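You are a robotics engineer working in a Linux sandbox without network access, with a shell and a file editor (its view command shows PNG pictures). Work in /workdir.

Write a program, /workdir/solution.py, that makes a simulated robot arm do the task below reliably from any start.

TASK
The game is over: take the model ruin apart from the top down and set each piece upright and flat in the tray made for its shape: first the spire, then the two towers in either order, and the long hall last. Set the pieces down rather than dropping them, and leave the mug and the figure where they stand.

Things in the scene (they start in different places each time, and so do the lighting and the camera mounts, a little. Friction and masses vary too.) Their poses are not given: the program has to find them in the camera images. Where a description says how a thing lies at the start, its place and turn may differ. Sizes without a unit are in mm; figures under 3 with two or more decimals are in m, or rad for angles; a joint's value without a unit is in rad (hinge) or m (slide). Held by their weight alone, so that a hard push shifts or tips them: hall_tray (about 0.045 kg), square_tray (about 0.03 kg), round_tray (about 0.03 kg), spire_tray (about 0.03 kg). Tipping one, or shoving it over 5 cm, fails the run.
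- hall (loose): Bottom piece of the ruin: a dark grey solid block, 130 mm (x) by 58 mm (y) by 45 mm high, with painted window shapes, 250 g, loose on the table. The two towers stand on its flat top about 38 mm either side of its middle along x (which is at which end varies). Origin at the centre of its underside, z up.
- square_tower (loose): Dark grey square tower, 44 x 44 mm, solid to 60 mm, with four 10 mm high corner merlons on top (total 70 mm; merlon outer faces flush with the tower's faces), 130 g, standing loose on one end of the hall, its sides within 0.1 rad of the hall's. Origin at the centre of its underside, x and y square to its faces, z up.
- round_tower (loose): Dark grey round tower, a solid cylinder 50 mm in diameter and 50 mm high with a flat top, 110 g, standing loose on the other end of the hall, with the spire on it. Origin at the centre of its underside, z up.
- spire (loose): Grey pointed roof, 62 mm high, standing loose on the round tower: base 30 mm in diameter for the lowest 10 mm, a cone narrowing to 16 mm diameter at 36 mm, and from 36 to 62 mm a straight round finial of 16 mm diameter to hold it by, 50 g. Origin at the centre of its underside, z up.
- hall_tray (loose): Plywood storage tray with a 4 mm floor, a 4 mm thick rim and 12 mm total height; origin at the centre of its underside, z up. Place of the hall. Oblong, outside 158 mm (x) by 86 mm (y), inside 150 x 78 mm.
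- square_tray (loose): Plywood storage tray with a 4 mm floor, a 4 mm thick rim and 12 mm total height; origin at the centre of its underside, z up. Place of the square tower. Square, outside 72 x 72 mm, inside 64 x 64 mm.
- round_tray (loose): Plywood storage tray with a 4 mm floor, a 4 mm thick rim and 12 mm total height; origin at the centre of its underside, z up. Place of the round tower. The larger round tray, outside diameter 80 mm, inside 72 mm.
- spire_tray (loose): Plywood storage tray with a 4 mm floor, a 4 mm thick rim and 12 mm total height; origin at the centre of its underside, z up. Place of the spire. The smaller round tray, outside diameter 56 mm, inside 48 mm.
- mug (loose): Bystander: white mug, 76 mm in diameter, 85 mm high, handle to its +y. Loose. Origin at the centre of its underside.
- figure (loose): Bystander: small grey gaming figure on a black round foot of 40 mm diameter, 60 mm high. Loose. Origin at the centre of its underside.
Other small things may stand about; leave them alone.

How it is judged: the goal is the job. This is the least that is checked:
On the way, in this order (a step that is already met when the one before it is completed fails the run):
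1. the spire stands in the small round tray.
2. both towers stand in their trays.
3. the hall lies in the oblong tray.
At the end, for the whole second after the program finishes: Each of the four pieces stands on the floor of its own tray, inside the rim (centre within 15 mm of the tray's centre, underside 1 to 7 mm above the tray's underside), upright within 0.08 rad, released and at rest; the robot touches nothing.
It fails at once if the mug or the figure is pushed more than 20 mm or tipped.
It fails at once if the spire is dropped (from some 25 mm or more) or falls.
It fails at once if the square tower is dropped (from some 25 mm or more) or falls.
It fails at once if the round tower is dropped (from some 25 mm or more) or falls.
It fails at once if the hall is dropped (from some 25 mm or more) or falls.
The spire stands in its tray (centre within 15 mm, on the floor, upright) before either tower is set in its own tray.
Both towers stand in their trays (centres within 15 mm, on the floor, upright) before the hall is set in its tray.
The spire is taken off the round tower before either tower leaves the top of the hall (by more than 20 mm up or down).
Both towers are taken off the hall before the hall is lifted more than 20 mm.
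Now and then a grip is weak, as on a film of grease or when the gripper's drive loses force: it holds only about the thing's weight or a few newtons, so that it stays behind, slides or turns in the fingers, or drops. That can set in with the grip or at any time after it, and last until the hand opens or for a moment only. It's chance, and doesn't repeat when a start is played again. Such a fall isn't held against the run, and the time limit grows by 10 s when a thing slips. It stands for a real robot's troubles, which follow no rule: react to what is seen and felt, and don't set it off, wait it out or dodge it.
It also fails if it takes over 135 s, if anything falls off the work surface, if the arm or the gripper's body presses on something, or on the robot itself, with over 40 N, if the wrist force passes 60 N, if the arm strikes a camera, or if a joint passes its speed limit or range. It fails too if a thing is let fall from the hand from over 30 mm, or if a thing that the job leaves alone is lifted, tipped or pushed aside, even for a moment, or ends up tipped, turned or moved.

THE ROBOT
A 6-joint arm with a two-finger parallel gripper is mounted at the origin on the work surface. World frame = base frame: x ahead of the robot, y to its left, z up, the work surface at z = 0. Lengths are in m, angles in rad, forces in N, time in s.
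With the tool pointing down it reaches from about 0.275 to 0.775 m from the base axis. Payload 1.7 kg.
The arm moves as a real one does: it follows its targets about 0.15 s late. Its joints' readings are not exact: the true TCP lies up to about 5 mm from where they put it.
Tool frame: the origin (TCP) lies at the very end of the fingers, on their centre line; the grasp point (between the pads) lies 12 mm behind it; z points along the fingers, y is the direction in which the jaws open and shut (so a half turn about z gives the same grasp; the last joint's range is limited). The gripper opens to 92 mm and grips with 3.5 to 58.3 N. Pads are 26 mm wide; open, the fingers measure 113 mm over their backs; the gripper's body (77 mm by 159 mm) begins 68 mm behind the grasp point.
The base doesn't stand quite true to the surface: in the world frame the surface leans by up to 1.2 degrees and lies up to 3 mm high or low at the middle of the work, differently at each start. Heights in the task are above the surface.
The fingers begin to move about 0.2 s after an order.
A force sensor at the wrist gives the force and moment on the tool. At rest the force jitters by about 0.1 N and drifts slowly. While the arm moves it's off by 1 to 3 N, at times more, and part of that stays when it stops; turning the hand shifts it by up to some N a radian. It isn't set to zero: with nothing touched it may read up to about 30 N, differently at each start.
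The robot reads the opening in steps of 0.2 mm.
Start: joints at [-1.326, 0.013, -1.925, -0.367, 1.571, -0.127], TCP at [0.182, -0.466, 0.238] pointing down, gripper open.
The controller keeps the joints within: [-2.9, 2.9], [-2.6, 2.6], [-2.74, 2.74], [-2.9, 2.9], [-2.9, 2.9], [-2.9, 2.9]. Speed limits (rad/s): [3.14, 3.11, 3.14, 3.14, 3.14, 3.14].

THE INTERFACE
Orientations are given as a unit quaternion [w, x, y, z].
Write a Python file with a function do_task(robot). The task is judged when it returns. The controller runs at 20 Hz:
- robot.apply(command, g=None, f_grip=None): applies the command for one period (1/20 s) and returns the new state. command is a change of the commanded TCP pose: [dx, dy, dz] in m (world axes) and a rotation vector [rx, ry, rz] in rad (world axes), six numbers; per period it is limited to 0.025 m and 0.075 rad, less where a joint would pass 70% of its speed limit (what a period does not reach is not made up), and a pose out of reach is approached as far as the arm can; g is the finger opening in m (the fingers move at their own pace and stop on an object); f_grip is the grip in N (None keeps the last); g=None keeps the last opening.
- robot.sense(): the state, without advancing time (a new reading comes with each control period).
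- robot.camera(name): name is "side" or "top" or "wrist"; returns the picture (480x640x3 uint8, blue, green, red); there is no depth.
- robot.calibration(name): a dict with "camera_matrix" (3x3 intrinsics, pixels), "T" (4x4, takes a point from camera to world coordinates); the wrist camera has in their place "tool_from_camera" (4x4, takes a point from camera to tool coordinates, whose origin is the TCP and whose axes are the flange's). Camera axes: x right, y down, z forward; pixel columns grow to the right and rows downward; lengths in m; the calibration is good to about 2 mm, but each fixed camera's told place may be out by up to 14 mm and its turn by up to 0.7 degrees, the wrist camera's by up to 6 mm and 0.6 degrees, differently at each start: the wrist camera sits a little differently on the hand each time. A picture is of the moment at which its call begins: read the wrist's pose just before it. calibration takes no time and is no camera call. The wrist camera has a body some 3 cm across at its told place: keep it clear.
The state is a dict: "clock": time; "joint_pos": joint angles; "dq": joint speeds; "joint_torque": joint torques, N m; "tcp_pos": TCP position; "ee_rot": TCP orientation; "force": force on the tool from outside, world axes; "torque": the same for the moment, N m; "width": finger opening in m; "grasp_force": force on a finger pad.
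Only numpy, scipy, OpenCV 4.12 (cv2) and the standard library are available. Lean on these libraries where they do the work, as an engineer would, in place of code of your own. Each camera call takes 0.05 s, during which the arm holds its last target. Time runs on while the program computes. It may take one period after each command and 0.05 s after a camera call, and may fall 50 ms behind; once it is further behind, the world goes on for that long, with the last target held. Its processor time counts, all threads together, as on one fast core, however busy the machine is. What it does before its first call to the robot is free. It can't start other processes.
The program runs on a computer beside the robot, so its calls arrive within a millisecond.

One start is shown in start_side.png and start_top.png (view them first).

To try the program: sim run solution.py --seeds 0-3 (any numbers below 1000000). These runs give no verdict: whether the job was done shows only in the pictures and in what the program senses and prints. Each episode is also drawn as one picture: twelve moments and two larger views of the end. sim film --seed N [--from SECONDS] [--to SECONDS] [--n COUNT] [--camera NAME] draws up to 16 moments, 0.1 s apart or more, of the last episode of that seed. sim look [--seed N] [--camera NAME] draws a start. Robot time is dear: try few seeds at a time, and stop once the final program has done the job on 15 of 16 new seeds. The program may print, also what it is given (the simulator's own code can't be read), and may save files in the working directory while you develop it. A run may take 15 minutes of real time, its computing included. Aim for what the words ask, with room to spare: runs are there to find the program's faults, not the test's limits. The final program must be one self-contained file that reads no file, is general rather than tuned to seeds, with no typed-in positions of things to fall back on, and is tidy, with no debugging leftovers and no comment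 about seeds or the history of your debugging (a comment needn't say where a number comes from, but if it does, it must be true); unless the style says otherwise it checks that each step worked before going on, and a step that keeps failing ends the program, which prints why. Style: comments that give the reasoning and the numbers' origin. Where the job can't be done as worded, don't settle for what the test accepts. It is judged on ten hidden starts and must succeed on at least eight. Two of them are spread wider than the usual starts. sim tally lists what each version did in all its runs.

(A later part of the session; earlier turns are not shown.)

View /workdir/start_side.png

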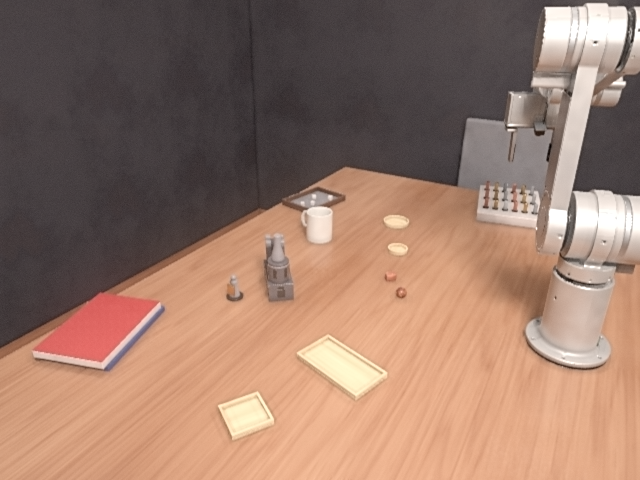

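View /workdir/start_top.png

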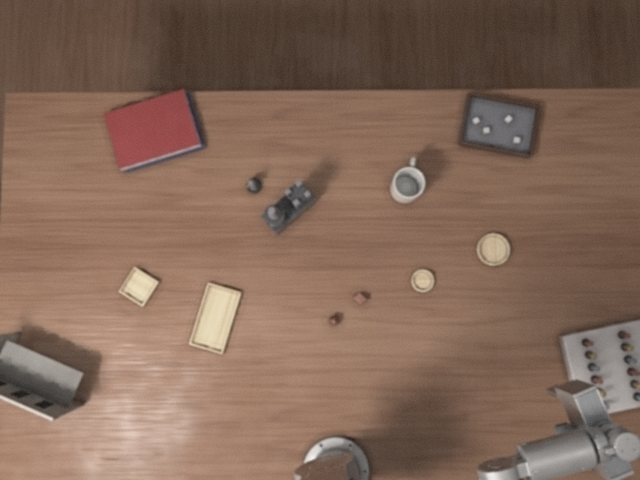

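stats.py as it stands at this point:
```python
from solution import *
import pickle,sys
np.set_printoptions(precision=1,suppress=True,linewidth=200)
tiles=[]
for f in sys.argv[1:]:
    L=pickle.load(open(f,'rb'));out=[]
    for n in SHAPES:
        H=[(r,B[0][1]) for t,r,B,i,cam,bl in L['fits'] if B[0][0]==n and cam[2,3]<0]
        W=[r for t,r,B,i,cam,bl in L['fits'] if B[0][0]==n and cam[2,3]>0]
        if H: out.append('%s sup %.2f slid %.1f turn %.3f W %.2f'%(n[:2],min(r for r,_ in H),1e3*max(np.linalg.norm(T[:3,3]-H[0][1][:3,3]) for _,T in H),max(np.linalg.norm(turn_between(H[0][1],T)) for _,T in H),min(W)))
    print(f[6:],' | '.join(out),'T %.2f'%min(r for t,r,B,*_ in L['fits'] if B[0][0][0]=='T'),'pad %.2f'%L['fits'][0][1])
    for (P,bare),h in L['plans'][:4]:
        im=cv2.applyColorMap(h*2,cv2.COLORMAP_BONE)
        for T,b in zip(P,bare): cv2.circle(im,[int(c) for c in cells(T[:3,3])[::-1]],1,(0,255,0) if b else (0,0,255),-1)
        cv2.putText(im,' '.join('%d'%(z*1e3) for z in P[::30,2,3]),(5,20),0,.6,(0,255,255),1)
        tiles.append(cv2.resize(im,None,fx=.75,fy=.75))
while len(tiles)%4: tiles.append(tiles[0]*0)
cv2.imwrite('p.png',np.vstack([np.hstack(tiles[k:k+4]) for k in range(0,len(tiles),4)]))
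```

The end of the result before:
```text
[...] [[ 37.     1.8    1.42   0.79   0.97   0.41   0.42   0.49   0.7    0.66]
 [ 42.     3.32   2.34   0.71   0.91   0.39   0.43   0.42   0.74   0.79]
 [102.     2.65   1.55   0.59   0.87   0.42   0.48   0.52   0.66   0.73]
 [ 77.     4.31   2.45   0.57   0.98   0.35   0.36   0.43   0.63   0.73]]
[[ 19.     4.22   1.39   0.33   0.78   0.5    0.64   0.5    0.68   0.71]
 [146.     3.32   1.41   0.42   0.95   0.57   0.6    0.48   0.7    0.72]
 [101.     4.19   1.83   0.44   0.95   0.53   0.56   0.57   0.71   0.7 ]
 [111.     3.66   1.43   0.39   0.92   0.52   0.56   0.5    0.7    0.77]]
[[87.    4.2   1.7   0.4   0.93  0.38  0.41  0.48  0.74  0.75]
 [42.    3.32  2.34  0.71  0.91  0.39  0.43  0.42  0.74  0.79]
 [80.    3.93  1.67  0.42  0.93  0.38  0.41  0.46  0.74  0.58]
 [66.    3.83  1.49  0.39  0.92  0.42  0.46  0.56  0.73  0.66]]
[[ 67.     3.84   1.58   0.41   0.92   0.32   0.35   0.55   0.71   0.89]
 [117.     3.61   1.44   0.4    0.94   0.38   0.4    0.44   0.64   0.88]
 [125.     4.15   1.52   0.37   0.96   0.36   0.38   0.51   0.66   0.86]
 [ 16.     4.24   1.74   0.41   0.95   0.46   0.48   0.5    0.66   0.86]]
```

```bash
cd /workdir; rm d/run*; echo '{"square":[0.95,100,1.2],"hall":[0,80,0]}' > inject.json; sim run inj.py --seeds 42; sim run dev.py --seeds 22,37,47,19 ; python3 stats.py d/run*
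```

View /workdir/p.png

```text
seed 42: ran (134.6 s, 2.35 s of it while the program computed)
  peaks (forces smoothed over 0.04 s; joint_speed as a share of its limit): {'wrist_N': 7.81, 'joint_speed': 0.34}
  printed:
     20.4 s: DEBUG landed True 3.0
     22.3 s: the spire stands in its tray DEBUG [ 0.3 -0.2  8.3]
    INJECTED square 37.3333
     37.3 s: the square tower is leaving the fingers
     37.7 s: the square tower fell out
     43.7 s: found the square tower on its side
     49.8 s: the square tower moved in the fingers
     51.7 s: DEBUG landed True -2.3
     61.1 s: DEBUG landed True -1.6
     73.3 s: DEBUG landed True 0.9
     87.5 s: DEBUG landed True -1.2
     89.3 s: the square tower stands in its tray DEBUG [-0.  -0.7  3. ]
     94.4 s: the round tower is held with only 3.3 N
     95.8 s: DEBUG landed False -5.4
    108.1 s: DEBUG landed True -1.7
    110.0 s: the round tower stands in its tray DEBUG [ 0.5 -1.4  2.8]
    INJECTED hall 119.45
    119.5 s: the hall is leaving the fingers
    119.8 s: the hall fell out
    125.4 s: found the hall standing
    Traceback (most recent call last):
      File "/workdir/inj.py", line 1326, in do_task
        try: _do(_R(robot))
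             ~~~^^^^^^^^^^^
      File "/workdir/inj.py", line 1300, in do_task
        job.run()
        ~~~~~~~^^
      File "/workdir/inj.py", line 1294, in run
        self.put_away(name)
        ~~~~~~~~~~~~~^^^^^^
      File "/workdir/inj.py", line 1281, in put_away
        self.take_to_tray(name)
        ~~~~~~~~~~~~~~~~~^^^^^^
      File "/workdir/inj.py", line 1252, in take_to_tray
        self.carry(name, grasp, goal, tray)
        ~~~~~~~~~~^^^^^^^^^^^^^^^^^^^^^^^^^
      File "/workdir/inj.py", line 1226, in carry
        arm.follow(path, 0.18, watch)
        ~~~~~~~~~~^^^^^^^^^^^^^^^^^^^
      File "/workdir/inj.py", line 606, in follow
        self.step(pose(position, turn))
        ~~~~~~~~~^^^^^^^^^^^^^^^^^^^^^^
      File "/workdir/inj.py", line 590, in step
        self.state = self.robot.apply(change, opening, force)
                     ~~~~~~~~~~~~~~~~^^^^^^^^^^^^^^^^^^^^^^^^
      File "/workdir/inj.py", line 1311, in apply
        st=s.r.apply(c,g,f); assert st['clock']<133,'dev time'; _L['steps'].append((c,g,f,st)); _L['t']=st['clock']; return st
                                    ^^^^^^^^^^^^^^^
    AssertionError: dev time
    
    log d/run_29109628.pk
seed 42 drawn, picture: /workdir/pics/film_16_42.png
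1 run
seed 22: ran (72.06 s, 0.96 s of it while the program computed)
  peaks (forces smoothed over 0.04 s; joint_speed as a share of its limit): {'wrist_N': 7.29, 'joint_speed': 0.34}
  printed:
     20.2 s: DEBUG landed True 0.9
     22.0 s: the spire stands in its tray DEBUG [0.  0.2 6.2]
     35.4 s: DEBUG landed True -0.8
     37.3 s: the square tower stands in its tray DEBUG [-0.1 -0.2  2.6]
     42.4 s: the round tower is held with only 5.4 N
     44.0 s: DEBUG landed False -4.2
     55.1 s: DEBUG landed True -1.2
     57.0 s: the round tower stands in its tray DEBUG [1.1 0.1 2.4]
     68.5 s: DEBUG landed True -1.3
     70.5 s: the hall stands in its tray DEBUG [-1.  -0.4  2.9]
    log d/run_30494103.pk
seed 37: ran (64.18 s, 0.93 s of it while the program computed)
  peaks (forces smoothed over 0.04 s; joint_speed as a share of its limit): {'wrist_N': 7.72, 'joint_speed': 0.36}
  printed:
     20.4 s: DEBUG landed True 2.7
     22.2 s: the spire stands in its tray DEBUG [0.3 0.3 6.8]
     32.6 s: DEBUG landed True -1.7
     34.4 s: the square tower stands in its tray DEBUG [-0.3 -0.9  1.9]
     46.2 s: DEBUG landed True 1.6
     48.1 s: the round tower stands in its tray DEBUG [-0.5  0.6  5.7]
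     60.6 s: DEBUG landed True -0.9
     62.6 s: the hall stands in its tray DEBUG [-0.3 -0.8  1.5]
    log d/run_30272271.pk
seed 47: ran (62.32 s, 0.97 s of it while the program computed)
  peaks (forces smoothed over 0.04 s; joint_speed as a share of its limit): {'wrist_N': 4.78, 'joint_speed': 0.35}
  printed:
     19.6 s: DEBUG landed True 2.5
     21.4 s: the spire stands in its tray DEBUG [0.2 0.4 7.3]
     30.8 s: DEBUG landed True -1.7
     32.6 s: the square tower stands in its tray DEBUG [ 1.4 -0.6  1.7]
     42.5 s: DEBUG landed True 0.5
     44.5 s: the round tower stands in its tray DEBUG [0.7 0.  4.8]
     58.9 s: DEBUG landed True -1.0
     60.8 s: the hall stands in its tray DEBUG [-0.1 -1.   2.9]
    log d/run_30744155.pk
seed 19: ran (72.49 s, 0.99 s of it while the program computed)
  peaks (forces smoothed over 0.04 s; joint_speed as a share of its limit): {'wrist_N': 7.52, 'joint_speed': 0.32}
  printed:
     25.1 s: DEBUG landed True 1.3
     26.9 s: the spire stands in its tray DEBUG [-0.   0.3  6.1]
     38.3 s: DEBUG landed True -1.1
     40.3 s: the square tower stands in its tray DEBUG [-0.4  0.2  2.3]
     54.7 s: DEBUG landed True 2.1
     56.5 s: the round tower stands in its tray DEBUG [-0.   0.2  6. ]
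     69.0 s: DEBUG landed True -1.0
     70.9 s: the hall stands in its tray DEBUG [-1.2 -0.1  2. ]
    log d/run_30968320.pk
seed 19 drawn, picture: /workdir/pics/film_20_19.png
seed 22 drawn, picture: /workdir/pics/film_20_22.png
seed 37 drawn, picture: /workdir/pics/film_20_37.png
seed 47 drawn, picture: /workdir/pics/film_20_47.png
4 run
29109628.pk sp sup 0.84 slid 0.5 turn 0.007 W 0.76 | sq sup 0.32 slid 48.0 turn 3.141 W 0.46 | ro sup 0.55 slid 5.5 turn 0.058 W 0.64 | ha sup 0.09 slid 30.0 turn 0.011 W 0.19 T 0.91 pad 0.91
30272271.pk sp sup 0.73 slid 1.3 turn 0.011 W 0.57 | sq sup 0.59 slid 1.4 turn 0.031 W 0.57 | ro sup 0.75 slid 1.4 turn 0.012 W 0.76 | ha sup 0.86 slid 1.6 turn 0.026 W 0.59 T 0.94 pad 0.99
30494103.pk sp sup 0.83 slid 1.9 turn 0.009 W 0.84 | sq sup 0.64 slid 1.7 turn 0.014 W 0.82 | ro sup 0.73 slid 10.1 turn 0.090 W 0.74 | ha sup 0.86 slid 0.9 turn 0.005 W 0.54 T 0.83 pad 0.97
30744155.pk sp sup 0.79 slid 1.7 turn 0.013 W 0.62 | sq sup 0.69 slid 0.8 turn 0.007 W 0.79 | ro sup 0.85 slid 0.6 turn 0.006 W 0.68 | ha sup 0.91 slid 0.5 turn 0.007 W 0.44 T 0.85 pad 0.97
30968320.pk sp sup 0.63 slid 1.2 turn 0.010 W 0.78 | sq sup 0.67 slid 1.3 turn 0.004 W 0.87 | ro sup 0.68 slid 2.5 turn 0.026 W 0.69 | ha sup 0.77 slid 2.4 turn 0.025 W 0.69 T 0.91 pad 0.92
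```

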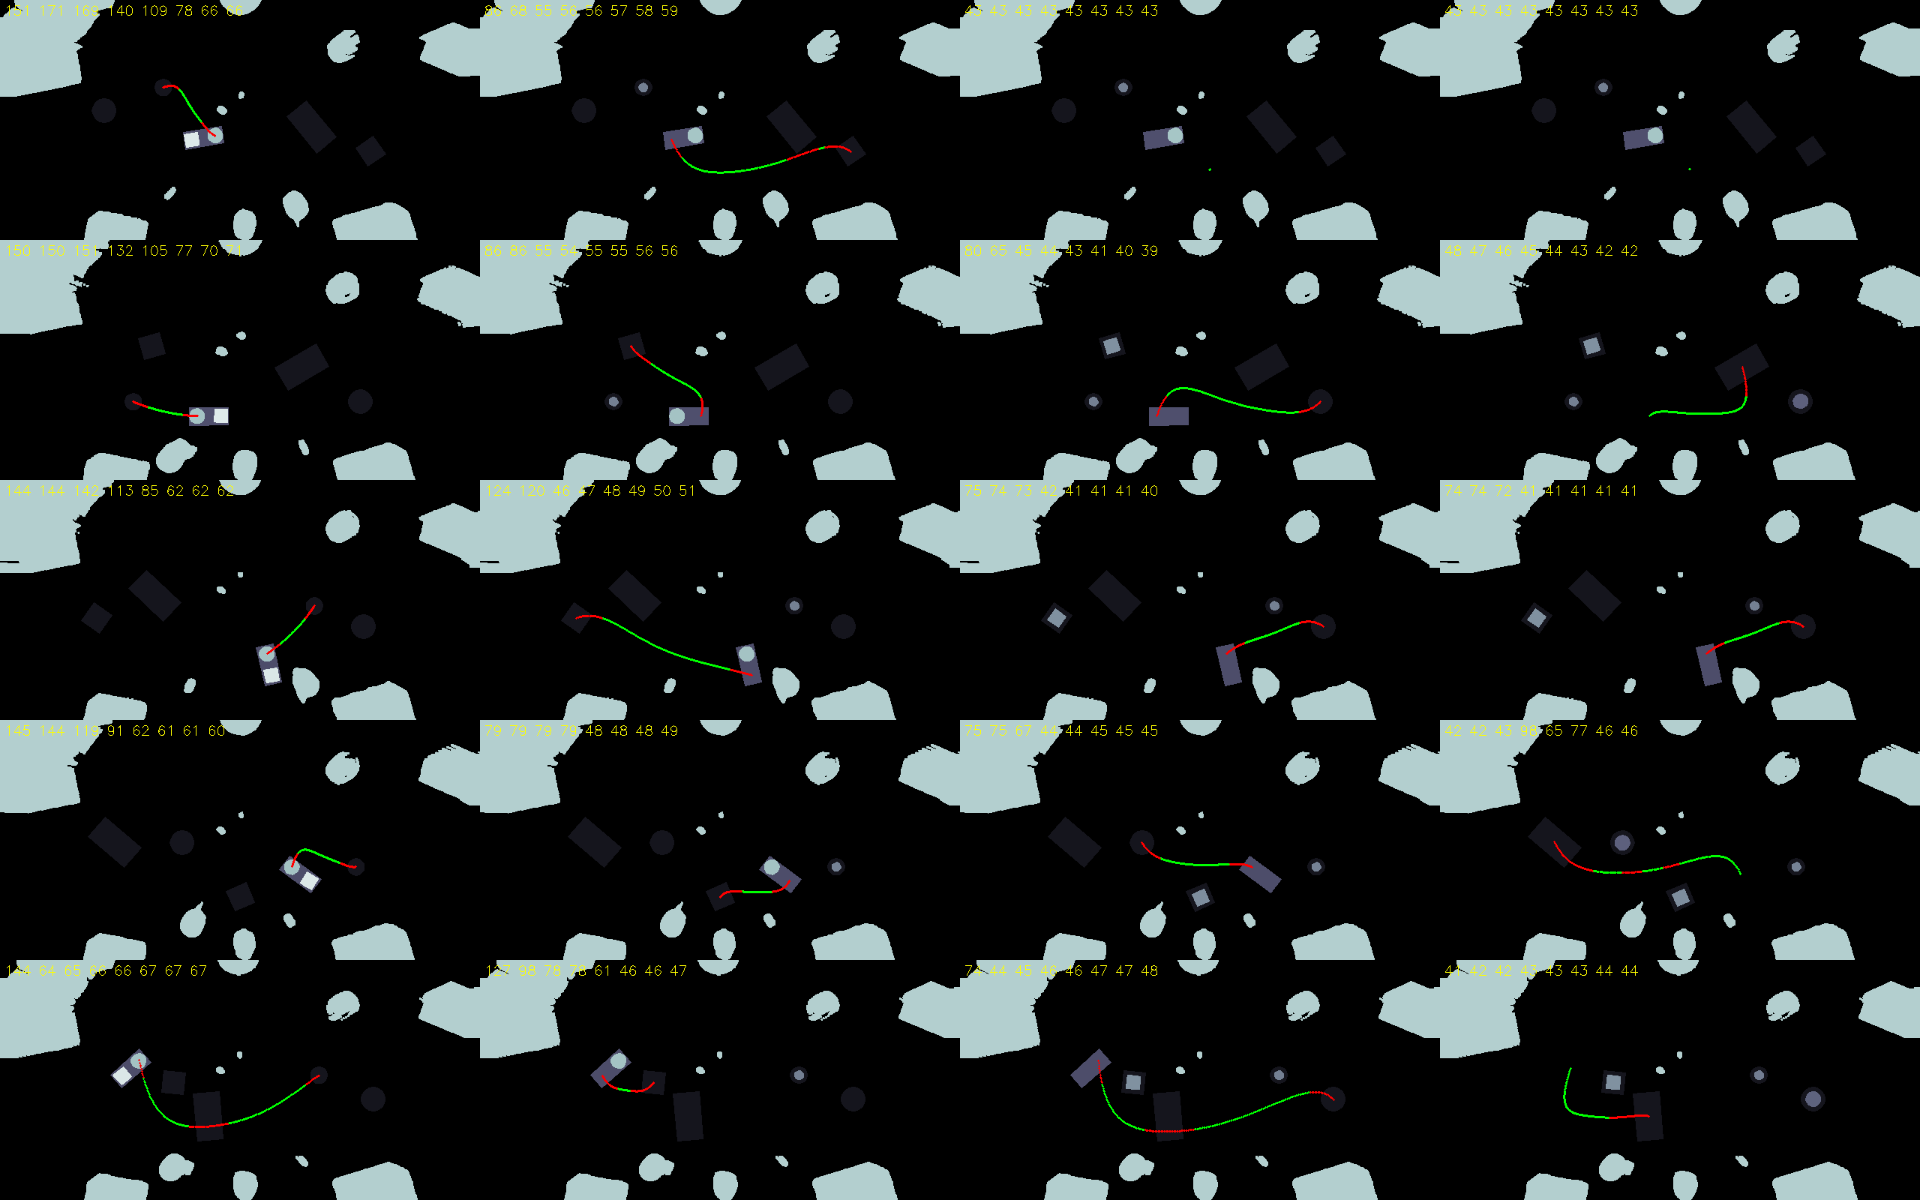

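```bash
cd /workdir; wc -l src/* solution.py; python3 - <<'E'
import pickle,glob
for f in sorted(glob.glob('d/run_3*')):
    L=pickle.load(open(f,'rb'))
    print(f,[(round(t,1),B[0][0][:2],round(r,2)) for t,r,B,i,cam,bl in L['fits'] if cam[2,3]>0 and r<.72 and B[0][0][0]!='T'])
E
python3 show.py d/run_29109628.pk 45 78 15 f | awk '$1<52 || NR%4==0'
```

View /workdir/m.png

```text
   216 src/a_geom.py
   152 src/b_fit.py
    46 src/c_hand.py
   144 src/d_top.py
   119 src/e_arm.py
   625 src/f_job.py
  1302 solution.py
  2604 total
d/run_30272271.pk [(6.6, 'ha', np.float64(0.59)), (6.6, 'ha', np.float64(0.68)), (6.6, 'sq', np.float64(0.57)), (6.6, 'sp', np.float64(0.57)), (6.6, 'ha', np.float64(0.66)), (6.6, 'sq', np.float64(0.59)), (6.6, 'sp', np.float64(0.6)), (14.0, 'ha', np.float64(0.71)), (14.0, 'sq', np.float64(0.67)), (14.0, 'sp', np.float64(0.63))]
d/run_30494103.pk [(7.2, 'ha', np.float64(0.54))]
d/run_30744155.pk [(8.7, 'ha', np.float64(0.44)), (8.7, 'ro', np.float64(0.72)), (8.7, 'sp', np.float64(0.62)), (8.7, 'ro', np.float64(0.69)), (8.7, 'sp', np.float64(0.62)), (21.4, 'sp', np.float64(0.71)), (35.0, 'ro', np.float64(0.72)), (44.5, 'ro', np.float64(0.68))]
d/run_30968320.pk [(2.7, 'ha', np.float64(0.69)), (42.8, 'ro', np.float64(0.69))]
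47.44 0.85 [('square', array([617.1,  64.4,  26.3]))] [96.9 90.   0. ]
49.09 0.88 [('square', array([32.2, -0.1, -9.8]))] [ -4.4 -89.7   4.4]
49.19 0.91 [('square', array([32.2, -0.1, -9.7]))] [ -4.1 -89.6   4.1]
49.39 0.86 [('square', array([32.1, -0.1, -9.6]))] [ -4.4 -89.7   4.4]
49.59 0.83 [('square', array([31.7, -0.1, -9. ]))] [-129.4  -90.   129.4]
49.79 0.82 [('square', array([31.7, -0.3, -5.6]))] [ -5.6 -89.7   5.6]
49.79 0.77 [('square', array([31.8, -0.3, -5.7]))] [ -7.1 -89.8   7.1]
49.79 0.73 [('square', array([31.8, -0.2, -5.8]))] [ -6.  -89.8   6. ]
49.79 0.51 [('square', array([28. , -0.4,  7.3]))] [ -1.5 -89.    1.5]
49.79 0.46 [('square', array([27.8, -0.4, 10.7]))] [-178.6  -88.9  178.6]
49.79 0.39 [('square', array([31.3, -0.6, 16.9]))] [ -4.1 -89.6   4.1]
49.79 0.47 [('square', array([34.1, -0.3, 28.3]))] [-178.9  -88.6  179. ]
50.19 0.81 [('square', array([31.7, -0.3, -5.4]))] [ -4.9 -89.7   4.9]
50.39 0.83 [('square', array([31.7, -0.3, -5.4]))] [ -5.3 -89.7   5.4]
50.59 0.80 [('square', array([31.7, -0.3, -5.4]))] [ -4.4 -89.7   4.4]
50.59 0.67 [('square', array([31.9, -0.2, -5.6]))] [-173.2  -89.8  173.2]
50.79 0.80 [('square', array([31.7, -0.3, -5.3]))] [ -5.4 -89.7   5.4]
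50.79 0.80 [('square', array([31.7, -0.3, -5.3]))] [ -8.7 -89.8   8.7]
50.99 0.78 [('square', array([31.6, -0.3, -5.1]))] [ -4.3 -89.7   4.3]
50.99 0.78 [('square', array([31.8, -0.3, -4.9]))] [-175.5  -89.7  175.5]
51.19 0.74 [('square', array([31.7, -0.3, -5.5]))] [ -4.3 -89.6   4.3]
51.19 0.70 [('square', array([31.9, -0.2, -5.1]))] [-175.7  -89.7  175.7]
51.39 0.72 [('square', array([31.9, -0.3, -5.8]))] [ -4.6 -89.7   4.7]
51.39 0.71 [('square', array([32. , -0.2, -5.5]))] [-175.2  -89.7  175.2]
57.49 0.85 [('square', array([32.5, -0.2, -9.7]))] [  0.9 -89.8  -0.9]
58.34 0.92 [('square', array([32.4, -0.2, -9.8]))] [  4.5 -90.   -4.5]
59.09 0.92 [('square', array([32.3, -0.2, -9.7]))] [ 176.5  -89.9 -176.5]
59.89 0.91 [('square', array([32.3, -0.2, -9.6]))] [ 178.8  -89.8 -178.8]
60.69 0.86 [('square', array([32.4, -0.1, -9.9]))] [ 176.4  -89.9 -176.4]
67.74 0.84 [('square', array([22.3, -0.1, 13.8]))] [-180.   -44.7  180. ]
68.44 0.90 [('square', array([22.3, -0.1, 13.8]))] [-180.   -44.6  180. ]
69.19 0.88 [('square', array([22.3, -0.1, 13.8]))] [-180.   -44.5  180. ]
69.99 0.97 [('square', array([22.8, -0.2, 13. ]))] [-180.   -45.3  180. ]
70.79 1.00 [('square', array([22.7, -0.3, 13.3]))] [-180.   -45.3  180. ]
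71.59 0.98 [('square', array([22.8, -0.3, 13.3]))] [-180.   -45.4  180. ]
72.39 0.98 [('square', array([23. , -0.2, 13.1]))] [-180.   -45.5  180. ]
75.14 0.88 [('square', array([615.9,  27.8,   5.4]))] [  0.    0.  -89.7]
<sys>:0: UserWarning: Gimbal lock detected. Setting third angle to zero since it is not possible to uniquely determine all angles.
```

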